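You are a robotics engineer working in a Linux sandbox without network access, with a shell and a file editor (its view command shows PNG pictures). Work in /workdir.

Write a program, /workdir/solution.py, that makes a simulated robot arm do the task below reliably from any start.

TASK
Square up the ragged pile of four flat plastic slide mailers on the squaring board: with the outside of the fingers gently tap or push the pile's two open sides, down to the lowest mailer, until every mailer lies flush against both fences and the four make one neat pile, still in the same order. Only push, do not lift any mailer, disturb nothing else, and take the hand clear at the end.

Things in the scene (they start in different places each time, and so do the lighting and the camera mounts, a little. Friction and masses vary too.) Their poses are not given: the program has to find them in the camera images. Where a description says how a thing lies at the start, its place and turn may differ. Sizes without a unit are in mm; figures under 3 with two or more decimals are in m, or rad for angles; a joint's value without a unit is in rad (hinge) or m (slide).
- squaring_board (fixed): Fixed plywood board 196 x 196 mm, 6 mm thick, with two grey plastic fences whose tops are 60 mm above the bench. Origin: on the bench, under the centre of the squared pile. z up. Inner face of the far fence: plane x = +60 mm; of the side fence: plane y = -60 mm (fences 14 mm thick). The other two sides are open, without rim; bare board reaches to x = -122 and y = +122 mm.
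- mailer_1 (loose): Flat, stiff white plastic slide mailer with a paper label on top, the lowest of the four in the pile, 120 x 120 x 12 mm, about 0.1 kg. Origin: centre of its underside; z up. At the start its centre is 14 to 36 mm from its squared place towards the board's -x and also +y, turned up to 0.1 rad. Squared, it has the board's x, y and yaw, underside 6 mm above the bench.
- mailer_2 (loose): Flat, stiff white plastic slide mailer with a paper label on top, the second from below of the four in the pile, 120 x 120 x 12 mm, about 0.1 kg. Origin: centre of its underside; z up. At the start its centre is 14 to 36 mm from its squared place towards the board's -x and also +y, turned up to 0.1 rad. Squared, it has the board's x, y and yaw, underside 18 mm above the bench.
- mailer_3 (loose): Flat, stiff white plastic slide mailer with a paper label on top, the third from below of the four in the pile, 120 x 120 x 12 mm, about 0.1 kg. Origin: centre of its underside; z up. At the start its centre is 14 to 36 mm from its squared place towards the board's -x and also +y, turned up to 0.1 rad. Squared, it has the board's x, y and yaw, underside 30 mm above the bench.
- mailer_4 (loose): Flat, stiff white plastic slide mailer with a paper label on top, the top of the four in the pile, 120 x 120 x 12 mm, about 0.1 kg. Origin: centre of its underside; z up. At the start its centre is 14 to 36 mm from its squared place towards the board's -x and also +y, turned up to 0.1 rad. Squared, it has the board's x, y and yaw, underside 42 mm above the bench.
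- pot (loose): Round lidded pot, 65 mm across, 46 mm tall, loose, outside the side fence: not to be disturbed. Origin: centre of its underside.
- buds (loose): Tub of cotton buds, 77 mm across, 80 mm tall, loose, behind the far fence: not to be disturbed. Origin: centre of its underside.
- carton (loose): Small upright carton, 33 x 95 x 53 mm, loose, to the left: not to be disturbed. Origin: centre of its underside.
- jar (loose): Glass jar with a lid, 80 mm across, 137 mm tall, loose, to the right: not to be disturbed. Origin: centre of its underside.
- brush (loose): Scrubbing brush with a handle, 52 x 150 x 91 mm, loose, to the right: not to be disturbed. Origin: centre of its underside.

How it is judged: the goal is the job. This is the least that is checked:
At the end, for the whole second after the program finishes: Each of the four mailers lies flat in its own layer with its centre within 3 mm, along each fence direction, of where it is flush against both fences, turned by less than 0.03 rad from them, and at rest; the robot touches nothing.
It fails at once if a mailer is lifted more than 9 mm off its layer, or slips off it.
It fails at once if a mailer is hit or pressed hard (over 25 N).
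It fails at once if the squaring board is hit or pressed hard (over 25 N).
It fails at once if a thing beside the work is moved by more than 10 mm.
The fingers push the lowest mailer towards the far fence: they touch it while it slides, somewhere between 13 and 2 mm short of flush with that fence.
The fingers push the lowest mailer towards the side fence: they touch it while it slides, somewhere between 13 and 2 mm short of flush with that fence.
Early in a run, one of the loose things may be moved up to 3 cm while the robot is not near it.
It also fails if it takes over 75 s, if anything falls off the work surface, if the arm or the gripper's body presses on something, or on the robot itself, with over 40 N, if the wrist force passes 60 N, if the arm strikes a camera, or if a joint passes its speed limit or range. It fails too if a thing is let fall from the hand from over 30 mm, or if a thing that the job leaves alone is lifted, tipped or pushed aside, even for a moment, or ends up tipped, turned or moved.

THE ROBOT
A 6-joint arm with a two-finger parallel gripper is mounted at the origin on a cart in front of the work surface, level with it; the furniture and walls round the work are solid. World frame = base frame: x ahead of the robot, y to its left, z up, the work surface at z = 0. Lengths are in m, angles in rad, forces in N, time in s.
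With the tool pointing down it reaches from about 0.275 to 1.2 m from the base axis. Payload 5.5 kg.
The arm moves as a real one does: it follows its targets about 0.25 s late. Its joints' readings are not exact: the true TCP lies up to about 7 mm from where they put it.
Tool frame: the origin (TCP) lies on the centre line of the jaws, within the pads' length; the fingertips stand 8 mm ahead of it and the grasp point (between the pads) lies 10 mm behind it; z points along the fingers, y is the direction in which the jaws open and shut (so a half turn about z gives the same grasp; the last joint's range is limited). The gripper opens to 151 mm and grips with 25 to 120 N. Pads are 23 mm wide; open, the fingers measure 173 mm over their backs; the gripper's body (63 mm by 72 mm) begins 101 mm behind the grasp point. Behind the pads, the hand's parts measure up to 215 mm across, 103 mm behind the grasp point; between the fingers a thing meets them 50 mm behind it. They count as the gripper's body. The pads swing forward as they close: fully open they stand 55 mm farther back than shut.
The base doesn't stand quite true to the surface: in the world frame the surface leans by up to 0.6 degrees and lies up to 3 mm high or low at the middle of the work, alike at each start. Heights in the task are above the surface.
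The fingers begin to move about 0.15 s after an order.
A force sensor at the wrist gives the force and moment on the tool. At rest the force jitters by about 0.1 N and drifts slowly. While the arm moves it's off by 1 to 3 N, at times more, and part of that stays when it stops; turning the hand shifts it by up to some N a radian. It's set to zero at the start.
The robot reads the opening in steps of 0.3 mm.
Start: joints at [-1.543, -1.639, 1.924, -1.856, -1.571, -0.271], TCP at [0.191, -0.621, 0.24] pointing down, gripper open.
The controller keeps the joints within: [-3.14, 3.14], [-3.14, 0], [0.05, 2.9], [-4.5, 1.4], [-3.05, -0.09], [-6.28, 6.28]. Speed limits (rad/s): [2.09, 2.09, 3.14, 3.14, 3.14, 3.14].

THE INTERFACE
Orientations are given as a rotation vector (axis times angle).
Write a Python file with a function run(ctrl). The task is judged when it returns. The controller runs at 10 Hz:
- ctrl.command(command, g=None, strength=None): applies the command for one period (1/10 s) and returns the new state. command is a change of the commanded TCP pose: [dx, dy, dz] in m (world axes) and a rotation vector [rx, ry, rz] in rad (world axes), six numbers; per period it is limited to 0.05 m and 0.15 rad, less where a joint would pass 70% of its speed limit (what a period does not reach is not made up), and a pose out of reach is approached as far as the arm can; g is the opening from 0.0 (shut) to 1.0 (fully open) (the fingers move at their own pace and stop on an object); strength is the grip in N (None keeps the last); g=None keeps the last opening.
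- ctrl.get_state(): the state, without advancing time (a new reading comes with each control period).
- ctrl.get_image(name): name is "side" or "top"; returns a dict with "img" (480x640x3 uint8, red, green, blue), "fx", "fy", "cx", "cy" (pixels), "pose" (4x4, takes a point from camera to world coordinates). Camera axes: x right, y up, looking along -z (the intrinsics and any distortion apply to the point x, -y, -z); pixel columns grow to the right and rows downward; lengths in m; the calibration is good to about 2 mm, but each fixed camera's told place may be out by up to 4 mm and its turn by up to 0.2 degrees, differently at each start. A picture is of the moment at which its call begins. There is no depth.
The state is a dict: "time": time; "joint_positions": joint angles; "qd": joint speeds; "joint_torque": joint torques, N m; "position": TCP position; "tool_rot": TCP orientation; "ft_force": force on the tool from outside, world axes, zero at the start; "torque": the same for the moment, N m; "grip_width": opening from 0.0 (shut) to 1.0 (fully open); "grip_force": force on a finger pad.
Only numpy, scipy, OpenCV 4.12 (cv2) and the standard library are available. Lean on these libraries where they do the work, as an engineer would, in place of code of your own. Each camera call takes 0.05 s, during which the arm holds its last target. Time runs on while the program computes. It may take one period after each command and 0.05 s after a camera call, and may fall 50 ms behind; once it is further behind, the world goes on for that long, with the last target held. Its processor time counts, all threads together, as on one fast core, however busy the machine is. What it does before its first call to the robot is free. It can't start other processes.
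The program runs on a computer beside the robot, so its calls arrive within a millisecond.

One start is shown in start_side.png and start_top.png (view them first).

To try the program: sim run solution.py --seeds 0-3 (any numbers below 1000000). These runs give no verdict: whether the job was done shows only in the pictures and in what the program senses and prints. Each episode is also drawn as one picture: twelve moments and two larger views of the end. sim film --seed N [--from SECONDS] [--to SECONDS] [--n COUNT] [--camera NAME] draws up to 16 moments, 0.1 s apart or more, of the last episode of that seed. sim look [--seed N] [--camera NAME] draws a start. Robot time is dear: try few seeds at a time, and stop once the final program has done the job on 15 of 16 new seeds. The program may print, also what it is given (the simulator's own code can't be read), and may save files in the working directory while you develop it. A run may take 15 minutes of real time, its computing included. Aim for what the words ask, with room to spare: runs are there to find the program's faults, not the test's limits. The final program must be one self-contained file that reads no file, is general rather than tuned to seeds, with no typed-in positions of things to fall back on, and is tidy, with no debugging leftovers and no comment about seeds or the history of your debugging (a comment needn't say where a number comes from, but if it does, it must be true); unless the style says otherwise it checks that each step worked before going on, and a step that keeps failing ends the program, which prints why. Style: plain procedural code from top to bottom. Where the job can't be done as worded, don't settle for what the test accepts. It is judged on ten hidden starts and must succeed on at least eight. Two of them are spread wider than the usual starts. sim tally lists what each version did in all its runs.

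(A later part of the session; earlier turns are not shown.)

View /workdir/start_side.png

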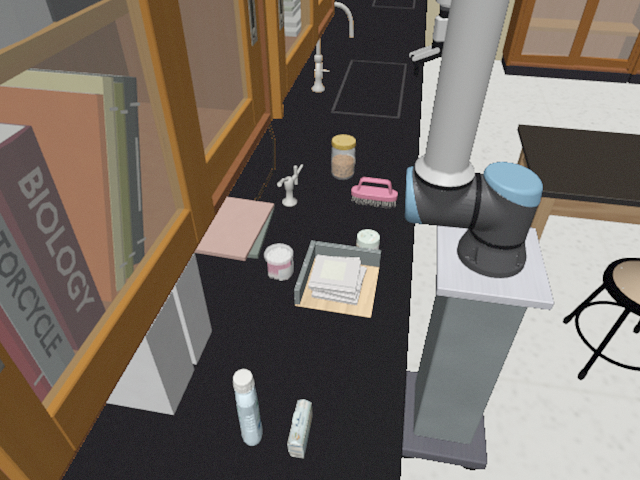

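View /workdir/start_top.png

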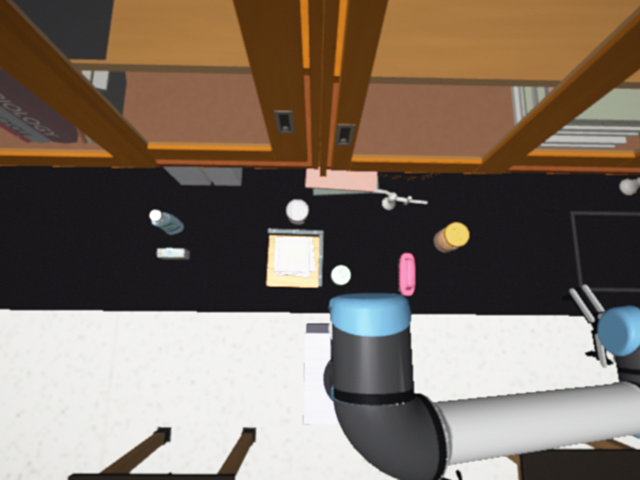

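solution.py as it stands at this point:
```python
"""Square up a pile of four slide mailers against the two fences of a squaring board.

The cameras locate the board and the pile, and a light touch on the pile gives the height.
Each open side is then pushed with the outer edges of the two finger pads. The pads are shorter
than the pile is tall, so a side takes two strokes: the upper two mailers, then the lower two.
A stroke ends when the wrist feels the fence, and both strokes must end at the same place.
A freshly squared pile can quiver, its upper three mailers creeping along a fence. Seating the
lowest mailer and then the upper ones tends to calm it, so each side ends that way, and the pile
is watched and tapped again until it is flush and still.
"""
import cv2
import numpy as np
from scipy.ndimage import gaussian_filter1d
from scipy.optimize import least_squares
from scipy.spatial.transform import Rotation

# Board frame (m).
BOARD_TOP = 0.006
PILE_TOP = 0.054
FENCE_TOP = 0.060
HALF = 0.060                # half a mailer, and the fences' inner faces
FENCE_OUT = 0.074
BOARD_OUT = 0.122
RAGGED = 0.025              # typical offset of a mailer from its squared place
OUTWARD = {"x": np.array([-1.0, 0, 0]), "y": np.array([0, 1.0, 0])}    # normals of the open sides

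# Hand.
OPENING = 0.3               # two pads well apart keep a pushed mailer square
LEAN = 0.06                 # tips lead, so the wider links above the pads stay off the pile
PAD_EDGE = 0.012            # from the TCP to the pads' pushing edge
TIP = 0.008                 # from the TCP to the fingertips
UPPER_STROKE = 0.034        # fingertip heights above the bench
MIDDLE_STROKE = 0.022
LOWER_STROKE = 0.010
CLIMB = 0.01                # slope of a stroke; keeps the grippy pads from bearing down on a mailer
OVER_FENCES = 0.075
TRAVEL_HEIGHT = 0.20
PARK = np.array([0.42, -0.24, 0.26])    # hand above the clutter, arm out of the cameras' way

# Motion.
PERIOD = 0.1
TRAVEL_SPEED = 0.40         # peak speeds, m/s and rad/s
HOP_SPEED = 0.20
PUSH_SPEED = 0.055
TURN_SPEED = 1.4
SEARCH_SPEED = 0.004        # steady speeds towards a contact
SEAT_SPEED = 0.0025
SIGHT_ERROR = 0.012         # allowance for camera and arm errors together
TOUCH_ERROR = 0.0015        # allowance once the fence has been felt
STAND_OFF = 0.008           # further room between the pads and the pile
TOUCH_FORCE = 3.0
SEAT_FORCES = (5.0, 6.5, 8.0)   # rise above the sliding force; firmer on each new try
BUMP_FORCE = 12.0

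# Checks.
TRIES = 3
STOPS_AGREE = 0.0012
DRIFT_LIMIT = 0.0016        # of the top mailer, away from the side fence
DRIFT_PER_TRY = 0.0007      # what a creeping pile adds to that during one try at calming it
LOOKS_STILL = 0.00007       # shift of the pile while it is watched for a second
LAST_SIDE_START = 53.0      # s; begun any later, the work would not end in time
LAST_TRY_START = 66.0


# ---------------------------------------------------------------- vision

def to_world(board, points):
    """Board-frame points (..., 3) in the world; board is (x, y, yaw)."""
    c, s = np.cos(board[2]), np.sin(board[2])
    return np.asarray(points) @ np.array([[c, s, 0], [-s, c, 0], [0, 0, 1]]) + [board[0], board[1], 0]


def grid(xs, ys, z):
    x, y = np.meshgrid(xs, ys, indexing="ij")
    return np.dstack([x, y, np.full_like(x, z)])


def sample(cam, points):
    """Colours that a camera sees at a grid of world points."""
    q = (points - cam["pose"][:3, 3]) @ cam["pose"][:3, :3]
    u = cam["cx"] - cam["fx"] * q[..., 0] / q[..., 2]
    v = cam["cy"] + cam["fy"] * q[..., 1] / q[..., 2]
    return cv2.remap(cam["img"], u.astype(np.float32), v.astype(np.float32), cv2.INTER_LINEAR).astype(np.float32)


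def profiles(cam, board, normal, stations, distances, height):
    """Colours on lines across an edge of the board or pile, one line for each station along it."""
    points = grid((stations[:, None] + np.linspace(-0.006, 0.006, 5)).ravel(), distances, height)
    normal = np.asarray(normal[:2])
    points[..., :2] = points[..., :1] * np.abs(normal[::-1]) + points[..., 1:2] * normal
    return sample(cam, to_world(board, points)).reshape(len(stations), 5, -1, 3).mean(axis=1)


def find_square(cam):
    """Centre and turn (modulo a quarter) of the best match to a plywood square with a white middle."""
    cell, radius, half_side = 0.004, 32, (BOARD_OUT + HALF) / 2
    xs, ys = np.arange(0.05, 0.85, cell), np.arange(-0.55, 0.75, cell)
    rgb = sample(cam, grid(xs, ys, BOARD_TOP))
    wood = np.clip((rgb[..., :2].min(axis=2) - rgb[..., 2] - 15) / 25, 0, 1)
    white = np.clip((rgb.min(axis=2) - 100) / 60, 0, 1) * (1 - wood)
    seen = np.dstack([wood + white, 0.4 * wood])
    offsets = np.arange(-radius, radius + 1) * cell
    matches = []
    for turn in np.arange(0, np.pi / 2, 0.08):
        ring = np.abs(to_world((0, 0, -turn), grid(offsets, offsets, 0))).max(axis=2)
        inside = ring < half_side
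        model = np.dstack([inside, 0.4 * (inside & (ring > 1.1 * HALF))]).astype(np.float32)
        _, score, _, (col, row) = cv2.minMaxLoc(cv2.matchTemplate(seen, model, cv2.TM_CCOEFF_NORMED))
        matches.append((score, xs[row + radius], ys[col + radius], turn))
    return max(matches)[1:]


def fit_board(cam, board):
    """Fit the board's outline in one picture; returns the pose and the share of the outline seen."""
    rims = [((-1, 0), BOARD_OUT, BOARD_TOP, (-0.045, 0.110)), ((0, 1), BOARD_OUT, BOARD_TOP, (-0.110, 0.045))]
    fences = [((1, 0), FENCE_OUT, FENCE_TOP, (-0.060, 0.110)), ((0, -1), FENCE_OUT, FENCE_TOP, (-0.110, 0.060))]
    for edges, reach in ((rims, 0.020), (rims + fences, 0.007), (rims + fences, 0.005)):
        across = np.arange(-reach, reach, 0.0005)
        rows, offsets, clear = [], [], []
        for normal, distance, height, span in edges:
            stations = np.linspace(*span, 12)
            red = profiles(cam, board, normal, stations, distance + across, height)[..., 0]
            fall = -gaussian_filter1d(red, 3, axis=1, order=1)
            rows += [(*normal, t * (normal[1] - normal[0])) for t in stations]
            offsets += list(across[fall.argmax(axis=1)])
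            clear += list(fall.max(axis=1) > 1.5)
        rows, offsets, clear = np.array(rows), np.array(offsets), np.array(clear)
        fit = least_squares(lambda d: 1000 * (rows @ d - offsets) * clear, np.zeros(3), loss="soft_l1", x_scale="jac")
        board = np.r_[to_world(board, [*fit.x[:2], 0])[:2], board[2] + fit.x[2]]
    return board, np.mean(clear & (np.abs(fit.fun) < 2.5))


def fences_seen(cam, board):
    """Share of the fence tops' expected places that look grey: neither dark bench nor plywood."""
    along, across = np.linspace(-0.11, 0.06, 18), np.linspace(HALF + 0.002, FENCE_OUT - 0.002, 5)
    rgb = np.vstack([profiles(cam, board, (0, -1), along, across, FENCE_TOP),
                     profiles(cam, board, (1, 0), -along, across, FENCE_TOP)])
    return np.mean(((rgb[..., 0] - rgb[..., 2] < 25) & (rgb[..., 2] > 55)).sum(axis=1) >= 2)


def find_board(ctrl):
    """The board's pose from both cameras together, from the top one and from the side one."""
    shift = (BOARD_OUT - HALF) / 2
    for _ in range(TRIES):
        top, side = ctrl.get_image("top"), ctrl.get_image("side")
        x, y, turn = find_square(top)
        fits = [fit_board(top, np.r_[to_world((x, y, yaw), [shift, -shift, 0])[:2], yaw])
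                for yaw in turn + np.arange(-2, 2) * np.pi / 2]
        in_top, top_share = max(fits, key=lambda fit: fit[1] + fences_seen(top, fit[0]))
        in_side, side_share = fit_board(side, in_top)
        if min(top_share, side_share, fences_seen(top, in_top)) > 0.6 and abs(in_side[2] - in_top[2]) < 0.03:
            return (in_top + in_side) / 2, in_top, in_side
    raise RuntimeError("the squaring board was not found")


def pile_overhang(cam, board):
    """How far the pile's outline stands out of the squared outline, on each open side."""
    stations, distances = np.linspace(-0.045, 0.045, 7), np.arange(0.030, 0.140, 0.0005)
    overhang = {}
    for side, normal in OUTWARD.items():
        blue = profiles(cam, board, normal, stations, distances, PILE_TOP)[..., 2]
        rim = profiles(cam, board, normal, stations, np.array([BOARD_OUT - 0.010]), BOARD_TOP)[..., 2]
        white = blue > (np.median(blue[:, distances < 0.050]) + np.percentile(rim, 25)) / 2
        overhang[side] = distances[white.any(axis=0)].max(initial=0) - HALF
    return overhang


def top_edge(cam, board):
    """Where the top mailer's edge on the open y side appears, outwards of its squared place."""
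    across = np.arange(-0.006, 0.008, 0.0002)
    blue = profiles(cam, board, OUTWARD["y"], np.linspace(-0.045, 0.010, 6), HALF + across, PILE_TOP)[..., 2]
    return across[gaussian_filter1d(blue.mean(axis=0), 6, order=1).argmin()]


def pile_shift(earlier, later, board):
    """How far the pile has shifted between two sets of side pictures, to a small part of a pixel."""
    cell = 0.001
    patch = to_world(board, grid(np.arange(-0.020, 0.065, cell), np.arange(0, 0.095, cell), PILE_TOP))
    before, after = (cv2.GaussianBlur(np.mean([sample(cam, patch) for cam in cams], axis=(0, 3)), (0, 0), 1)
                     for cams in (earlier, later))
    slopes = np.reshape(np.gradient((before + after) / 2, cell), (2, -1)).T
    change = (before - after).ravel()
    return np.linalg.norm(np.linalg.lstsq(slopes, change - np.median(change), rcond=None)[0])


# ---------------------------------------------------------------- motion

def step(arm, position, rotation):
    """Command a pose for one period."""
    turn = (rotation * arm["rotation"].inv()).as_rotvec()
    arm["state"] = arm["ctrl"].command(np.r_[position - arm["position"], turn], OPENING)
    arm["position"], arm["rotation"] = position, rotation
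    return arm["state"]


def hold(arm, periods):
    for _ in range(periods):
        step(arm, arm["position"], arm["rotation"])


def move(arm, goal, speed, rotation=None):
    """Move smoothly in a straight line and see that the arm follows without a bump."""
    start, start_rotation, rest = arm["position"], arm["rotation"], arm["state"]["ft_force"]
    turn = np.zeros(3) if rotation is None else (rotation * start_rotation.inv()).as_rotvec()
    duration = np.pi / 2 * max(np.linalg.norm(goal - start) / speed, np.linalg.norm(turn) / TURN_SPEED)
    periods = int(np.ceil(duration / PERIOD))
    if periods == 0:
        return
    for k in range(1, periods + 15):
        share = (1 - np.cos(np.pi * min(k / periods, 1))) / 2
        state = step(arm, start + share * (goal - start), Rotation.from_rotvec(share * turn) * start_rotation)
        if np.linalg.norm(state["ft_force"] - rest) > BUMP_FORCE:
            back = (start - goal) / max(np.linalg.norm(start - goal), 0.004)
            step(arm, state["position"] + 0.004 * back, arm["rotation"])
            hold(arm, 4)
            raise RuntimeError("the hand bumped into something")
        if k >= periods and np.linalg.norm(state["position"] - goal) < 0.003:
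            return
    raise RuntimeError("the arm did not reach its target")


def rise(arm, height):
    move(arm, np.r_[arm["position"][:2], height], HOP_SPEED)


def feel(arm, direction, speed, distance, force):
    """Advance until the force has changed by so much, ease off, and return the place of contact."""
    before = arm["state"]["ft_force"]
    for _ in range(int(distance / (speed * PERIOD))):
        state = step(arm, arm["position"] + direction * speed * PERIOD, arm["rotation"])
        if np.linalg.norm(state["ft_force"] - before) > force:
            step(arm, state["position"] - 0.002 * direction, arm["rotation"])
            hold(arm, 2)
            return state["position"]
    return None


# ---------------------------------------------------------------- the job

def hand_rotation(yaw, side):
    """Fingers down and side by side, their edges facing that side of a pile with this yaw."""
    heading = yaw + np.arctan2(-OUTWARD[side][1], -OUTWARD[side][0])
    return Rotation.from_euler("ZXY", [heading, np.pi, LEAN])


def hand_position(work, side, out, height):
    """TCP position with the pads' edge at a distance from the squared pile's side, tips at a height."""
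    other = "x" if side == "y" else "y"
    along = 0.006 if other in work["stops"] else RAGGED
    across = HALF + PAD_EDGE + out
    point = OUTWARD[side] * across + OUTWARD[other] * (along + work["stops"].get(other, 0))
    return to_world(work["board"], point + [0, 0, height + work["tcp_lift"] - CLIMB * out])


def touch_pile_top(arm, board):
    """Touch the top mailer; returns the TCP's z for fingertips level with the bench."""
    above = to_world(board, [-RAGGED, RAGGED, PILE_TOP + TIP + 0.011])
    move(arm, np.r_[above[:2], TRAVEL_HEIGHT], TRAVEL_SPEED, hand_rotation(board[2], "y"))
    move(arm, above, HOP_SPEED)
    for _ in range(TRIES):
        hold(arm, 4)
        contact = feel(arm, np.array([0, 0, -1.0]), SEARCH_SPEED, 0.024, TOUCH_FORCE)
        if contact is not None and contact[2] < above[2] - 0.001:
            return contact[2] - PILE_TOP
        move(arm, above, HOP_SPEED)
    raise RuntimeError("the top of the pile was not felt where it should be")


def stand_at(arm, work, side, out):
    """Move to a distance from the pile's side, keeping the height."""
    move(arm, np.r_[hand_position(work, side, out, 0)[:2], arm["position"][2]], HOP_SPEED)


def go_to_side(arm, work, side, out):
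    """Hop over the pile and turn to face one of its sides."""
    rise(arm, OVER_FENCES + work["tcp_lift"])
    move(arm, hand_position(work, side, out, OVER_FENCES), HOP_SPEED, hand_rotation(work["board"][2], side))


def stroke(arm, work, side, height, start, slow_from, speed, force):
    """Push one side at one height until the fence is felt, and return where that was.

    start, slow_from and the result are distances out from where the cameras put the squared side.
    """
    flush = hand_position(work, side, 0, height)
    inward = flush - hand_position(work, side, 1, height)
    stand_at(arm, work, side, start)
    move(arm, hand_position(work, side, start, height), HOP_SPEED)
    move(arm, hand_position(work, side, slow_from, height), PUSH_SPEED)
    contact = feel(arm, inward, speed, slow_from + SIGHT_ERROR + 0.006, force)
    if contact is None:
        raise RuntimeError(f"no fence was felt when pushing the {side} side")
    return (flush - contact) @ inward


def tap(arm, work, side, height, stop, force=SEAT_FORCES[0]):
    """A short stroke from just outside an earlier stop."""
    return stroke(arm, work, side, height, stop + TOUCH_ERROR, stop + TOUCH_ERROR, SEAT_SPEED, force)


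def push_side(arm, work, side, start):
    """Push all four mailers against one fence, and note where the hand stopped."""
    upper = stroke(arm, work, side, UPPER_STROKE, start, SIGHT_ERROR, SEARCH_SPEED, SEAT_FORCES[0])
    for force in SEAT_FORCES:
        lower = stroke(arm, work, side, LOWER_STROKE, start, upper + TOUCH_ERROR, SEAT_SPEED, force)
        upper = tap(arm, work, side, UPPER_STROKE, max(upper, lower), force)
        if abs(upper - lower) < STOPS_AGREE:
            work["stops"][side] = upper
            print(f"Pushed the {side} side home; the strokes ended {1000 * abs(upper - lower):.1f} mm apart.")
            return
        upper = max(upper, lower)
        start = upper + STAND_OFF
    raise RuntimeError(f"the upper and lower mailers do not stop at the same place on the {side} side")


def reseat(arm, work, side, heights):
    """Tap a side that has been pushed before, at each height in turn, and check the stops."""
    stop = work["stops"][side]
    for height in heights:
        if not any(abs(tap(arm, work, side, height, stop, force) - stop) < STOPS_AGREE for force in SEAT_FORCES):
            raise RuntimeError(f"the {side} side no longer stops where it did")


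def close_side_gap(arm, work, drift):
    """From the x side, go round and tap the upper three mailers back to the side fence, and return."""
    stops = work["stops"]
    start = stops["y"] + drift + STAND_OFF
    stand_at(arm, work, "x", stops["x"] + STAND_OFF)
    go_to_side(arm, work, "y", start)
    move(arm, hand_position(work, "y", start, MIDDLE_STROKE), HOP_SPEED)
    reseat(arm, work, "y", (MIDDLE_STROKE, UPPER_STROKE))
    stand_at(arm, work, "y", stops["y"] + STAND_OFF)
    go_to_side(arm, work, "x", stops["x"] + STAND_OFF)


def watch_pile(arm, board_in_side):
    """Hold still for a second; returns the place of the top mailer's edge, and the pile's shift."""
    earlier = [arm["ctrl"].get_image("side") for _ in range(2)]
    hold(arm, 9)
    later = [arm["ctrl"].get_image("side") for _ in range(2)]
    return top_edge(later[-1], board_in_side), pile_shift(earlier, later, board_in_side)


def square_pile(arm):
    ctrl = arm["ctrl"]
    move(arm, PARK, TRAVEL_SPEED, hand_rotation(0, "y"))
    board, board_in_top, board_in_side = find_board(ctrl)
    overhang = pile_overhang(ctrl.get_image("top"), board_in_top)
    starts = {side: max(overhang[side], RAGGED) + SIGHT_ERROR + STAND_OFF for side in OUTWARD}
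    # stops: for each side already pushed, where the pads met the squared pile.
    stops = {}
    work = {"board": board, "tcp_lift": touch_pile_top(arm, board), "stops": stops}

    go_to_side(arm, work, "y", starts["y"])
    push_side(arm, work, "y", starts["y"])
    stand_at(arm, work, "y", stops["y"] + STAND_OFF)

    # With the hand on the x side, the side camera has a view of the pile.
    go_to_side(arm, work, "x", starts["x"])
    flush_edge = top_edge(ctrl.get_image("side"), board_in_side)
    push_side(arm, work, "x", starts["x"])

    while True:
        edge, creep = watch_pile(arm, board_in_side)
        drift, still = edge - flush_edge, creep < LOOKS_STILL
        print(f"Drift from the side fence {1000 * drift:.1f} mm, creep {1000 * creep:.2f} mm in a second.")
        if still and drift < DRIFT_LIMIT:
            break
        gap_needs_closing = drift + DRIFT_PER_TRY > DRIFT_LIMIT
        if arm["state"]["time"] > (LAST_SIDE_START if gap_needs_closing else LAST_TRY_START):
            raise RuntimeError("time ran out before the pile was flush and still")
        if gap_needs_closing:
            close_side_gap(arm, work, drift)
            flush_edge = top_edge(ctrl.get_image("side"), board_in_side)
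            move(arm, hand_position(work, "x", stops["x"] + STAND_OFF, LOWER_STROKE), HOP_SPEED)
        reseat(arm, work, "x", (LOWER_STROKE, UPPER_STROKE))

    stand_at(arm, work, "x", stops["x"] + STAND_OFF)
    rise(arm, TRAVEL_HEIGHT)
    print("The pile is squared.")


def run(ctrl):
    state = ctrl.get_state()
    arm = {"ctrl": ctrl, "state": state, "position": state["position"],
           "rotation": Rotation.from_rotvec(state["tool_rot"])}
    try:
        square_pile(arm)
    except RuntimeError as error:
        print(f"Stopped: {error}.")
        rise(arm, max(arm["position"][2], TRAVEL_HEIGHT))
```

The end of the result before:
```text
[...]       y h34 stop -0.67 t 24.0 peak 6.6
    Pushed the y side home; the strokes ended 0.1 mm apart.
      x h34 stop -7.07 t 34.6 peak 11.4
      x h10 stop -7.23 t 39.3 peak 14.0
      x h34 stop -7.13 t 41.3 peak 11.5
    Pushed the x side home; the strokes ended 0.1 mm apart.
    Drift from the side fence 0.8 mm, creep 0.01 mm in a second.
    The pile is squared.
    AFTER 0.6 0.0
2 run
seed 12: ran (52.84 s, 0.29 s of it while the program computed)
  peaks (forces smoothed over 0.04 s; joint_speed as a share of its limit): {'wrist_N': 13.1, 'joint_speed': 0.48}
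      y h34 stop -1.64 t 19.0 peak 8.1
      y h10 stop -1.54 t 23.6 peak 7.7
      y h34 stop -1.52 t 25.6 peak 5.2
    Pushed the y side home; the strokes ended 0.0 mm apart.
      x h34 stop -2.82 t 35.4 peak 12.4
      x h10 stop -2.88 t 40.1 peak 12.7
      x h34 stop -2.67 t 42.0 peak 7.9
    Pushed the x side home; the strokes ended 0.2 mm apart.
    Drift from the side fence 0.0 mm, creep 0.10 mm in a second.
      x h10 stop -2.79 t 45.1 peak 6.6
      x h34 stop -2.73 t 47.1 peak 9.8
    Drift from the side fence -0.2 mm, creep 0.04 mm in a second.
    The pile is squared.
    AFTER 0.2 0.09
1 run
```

```bash
cd /workdir; python3 - <<'E'
s=open('solution.py').read()
def rep(a,b):
    global s
    assert s.count(a)==1,a
    s=s.replace(a,b)
rep("MIDDLE_STROKE = 0.022\n","")
rep("LOOKS_STILL = 0.00007 ","LOOKS_STILL = 0.00004 ")
rep("# of the top mailer, away from the side fence","# of the top mailer, away from a fence")
rep("LAST_SIDE_START = 53.0","LAST_SIDE_START = 55.0")
a=s.index("def top_edge");b=s.index("def pile_shift")
s=s[:a]+'''def top_offset(cam, board, side):
    """The top mailer's apparent offset towards an open side, from an edge that the hand leaves in view."""
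    normal, span = ((1, 0), (0.010, 0.045)) if side == "x" else ((0, 1), (-0.045, 0.010))
    across = np.arange(-0.007, 0.007, 0.0002)
    blue = profiles(cam, board, normal, np.linspace(*span, 6), HALF + across, PILE_TOP)[..., 2]
    edge = across[gaussian_filter1d(blue.mean(axis=0), 6, order=1).argmin()]
    return edge * (OUTWARD[side][:2] @ normal)


'''+s[b:]
rep('''    return stroke(arm, work, side, height, stop + TOUCH_ERROR, stop + TOUCH_ERROR, SEAT_SPEED, force)''','''    room = STAND_OFF / 2 if height == LOWER_STROKE else TOUCH_ERROR     # the tips must clear mailers on the way down
    return stroke(arm, work, side, height, stop + room, stop + TOUCH_ERROR, SEAT_SPEED, force)''')
rep("stop, force=SEAT_FORCES[0]):","stop, force):")
a=s.index("def close_side_gap");b=s.index("def square_pile")
s=s[:a]+'''def change_side(arm, work, old, new):
    """Go from one pushed side to the other, and stand ready at the upper mailers."""
    out = work["stops"][new] + STAND_OFF
    stand_at(arm, work, old, work["stops"][old] + STAND_OFF)
    go_to_side(arm, work, new, out)
    move(arm, hand_position(work, new, out, UPPER_STROKE), HOP_SPEED)


def watch_pile(arm, board_in_side):
    """Hold still for a second; returns the last side picture and how far the pile crept."""
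    earlier = [arm["ctrl"].get_image("side") for _ in range(2)]
    hold(arm, 9)
    later = [arm["ctrl"].get_image("side") for _ in range(2)]
    return later[-1], pile_shift(earlier, later, board_in_side)


'''+s[b:]
a=s.index("    flush_edge = top_edge(");b=s.index('    stand_at(arm, work, "x", stops["x"] + STAND_OFF)\n    rise')
s=s[:a]+'''    flush = {"y": top_offset(ctrl.get_image("side"), board_in_side, "y")}
    push_side(arm, work, "x", starts["x"])
    flush["x"] = top_offset(ctrl.get_image("side"), board_in_side, "x")

    while True:
        picture, creep = watch_pile(arm, board_in_side)
        drift = {side: top_offset(picture, board_in_side, side) - flush[side] for side in OUTWARD}
        print(f"Drift from the far fence {1000 * drift['x']:.1f} mm, from the side fence {1000 * drift['y']:.1f} mm; "
              f"creep {1000 * creep:.2f} mm in a second.")
        if creep < LOOKS_STILL and max(drift.values()) < DRIFT_LIMIT:
            break
        needs_side_fence = drift["y"] + DRIFT_PER_TRY > DRIFT_LIMIT
        if arm["state"]["time"] > (LAST_SIDE_START if needs_side_fence else LAST_TRY_START):
            raise RuntimeError("time ran out before the pile was flush and still")
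        if needs_side_fence:
            change_side(arm, work, "x", "y")
            reseat(arm, work, "y", (UPPER_STROKE, LOWER_STROKE, UPPER_STROKE))
            change_side(arm, work, "y", "x")
        else:
            reseat(arm, work, "x", (LOWER_STROKE, UPPER_STROKE))

'''+s[b:]
open('solution.py','w').write(s)
w=open('wrap.txt').read().replace("round(g*1000,1),","");open('wrap.txt','w').write(w)
E
awk 'length>120' solution.py; cat solution.py wrap.txt > dev.py; for s in 101 113 12; do sim run dev.py --seeds $s | grep -v -e drawn -e printed -e Pushed | awk '!/stop/ || $6>39'; done
```

```text
seed 101: ran (51.59 s, 0.09 s of it while the program computed)
  peaks (forces smoothed over 0.04 s; joint_speed as a share of its limit): {'wrist_N': 11.56, 'joint_speed': 0.52}
      x h34 stop -2.77 t 40.6 peak 10.5
    Drift from the far fence 0.0 mm, from the side fence 0.8 mm; creep 0.25 mm in a second.
      x h10 stop -2.86 t 43.8 peak 10.5
      x h34 stop -2.81 t 45.8 peak 12.0
    Drift from the far fence 0.0 mm, from the side fence 1.6 mm; creep 0.00 mm in a second.
    The pile is squared.
    AFTER 0.0
1 run
seed 113: ran (65.91 s, 0.21 s of it while the program computed)
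  peaks (forces smoothed over 0.04 s; joint_speed as a share of its limit): {'wrist_N': 11.95, 'joint_speed': 0.55}
      x h34 stop 0.81 t 40.6 peak 8.9
    Drift from the far fence 0.0 mm, from the side fence 0.8 mm; creep 0.12 mm in a second.
      x h10 stop 0.88 t 43.8 peak 7.1
      x h34 stop 0.74 t 45.8 peak 10.8
    Drift from the far fence 0.0 mm, from the side fence 1.6 mm; creep 0.19 mm in a second.
      y h34 stop -3.43 t 52.5 peak 8.1
      y h10 stop -3.49 t 54.6 peak 6.4
      y h34 stop -3.43 t 56.6 peak 7.8
    Drift from the far fence 0.2 mm, from the side fence 1.6 mm; creep 0.32 mm in a second.
    Stopped: time ran out before the pile was flush and still.
    AFTER 0.31
1 run
seed 12: ran (72.09 s, 0.29 s of it while the program computed)
  peaks (forces smoothed over 0.04 s; joint_speed as a share of its limit): {'wrist_N': 13.1, 'joint_speed': 0.48}
      x h10 stop -2.88 t 40.1 peak 12.7
      x h34 stop -2.67 t 42.0 peak 7.9
    Drift from the far fence 0.2 mm, from the side fence 0.0 mm; creep 0.10 mm in a second.
      x h10 stop -2.79 t 45.2 peak 6.5
      x h34 stop -2.70 t 47.2 peak 9.7
    Drift from the far fence 0.0 mm, from the side fence -0.2 mm; creep 0.04 mm in a second.
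      x h10 stop -2.77 t 50.4 peak 7.5
      x h34 stop -2.71 t 52.4 peak 9.3
    Drift from the far fence 0.2 mm, from the side fence -0.2 mm; creep 0.09 mm in a second.
      x h10 stop -2.77 t 55.6 peak 7.7
      x h34 stop -2.71 t 57.6 peak 9.7
    Drift from the far fence 0.2 mm, from the side fence -0.2 mm; creep 0.10 mm in a second.
      x h10 stop -2.76 t 60.8 peak 6.5
      x h34 stop -2.71 t 62.8 peak 9.5
    Drift from the far fence 0.2 mm, from the side fence 0.0 mm; creep 0.12 mm in a second.
      x h10 stop -2.79 t 66.0 peak 7.1
      x h34 stop -2.70 t 68.0 peak 9.7
    Drift from the far fence 0.2 mm, from the side fence 0.0 mm; creep 0.11 mm in a second.
    Stopped: time ran out before the pile was flush and still.
1 run
```

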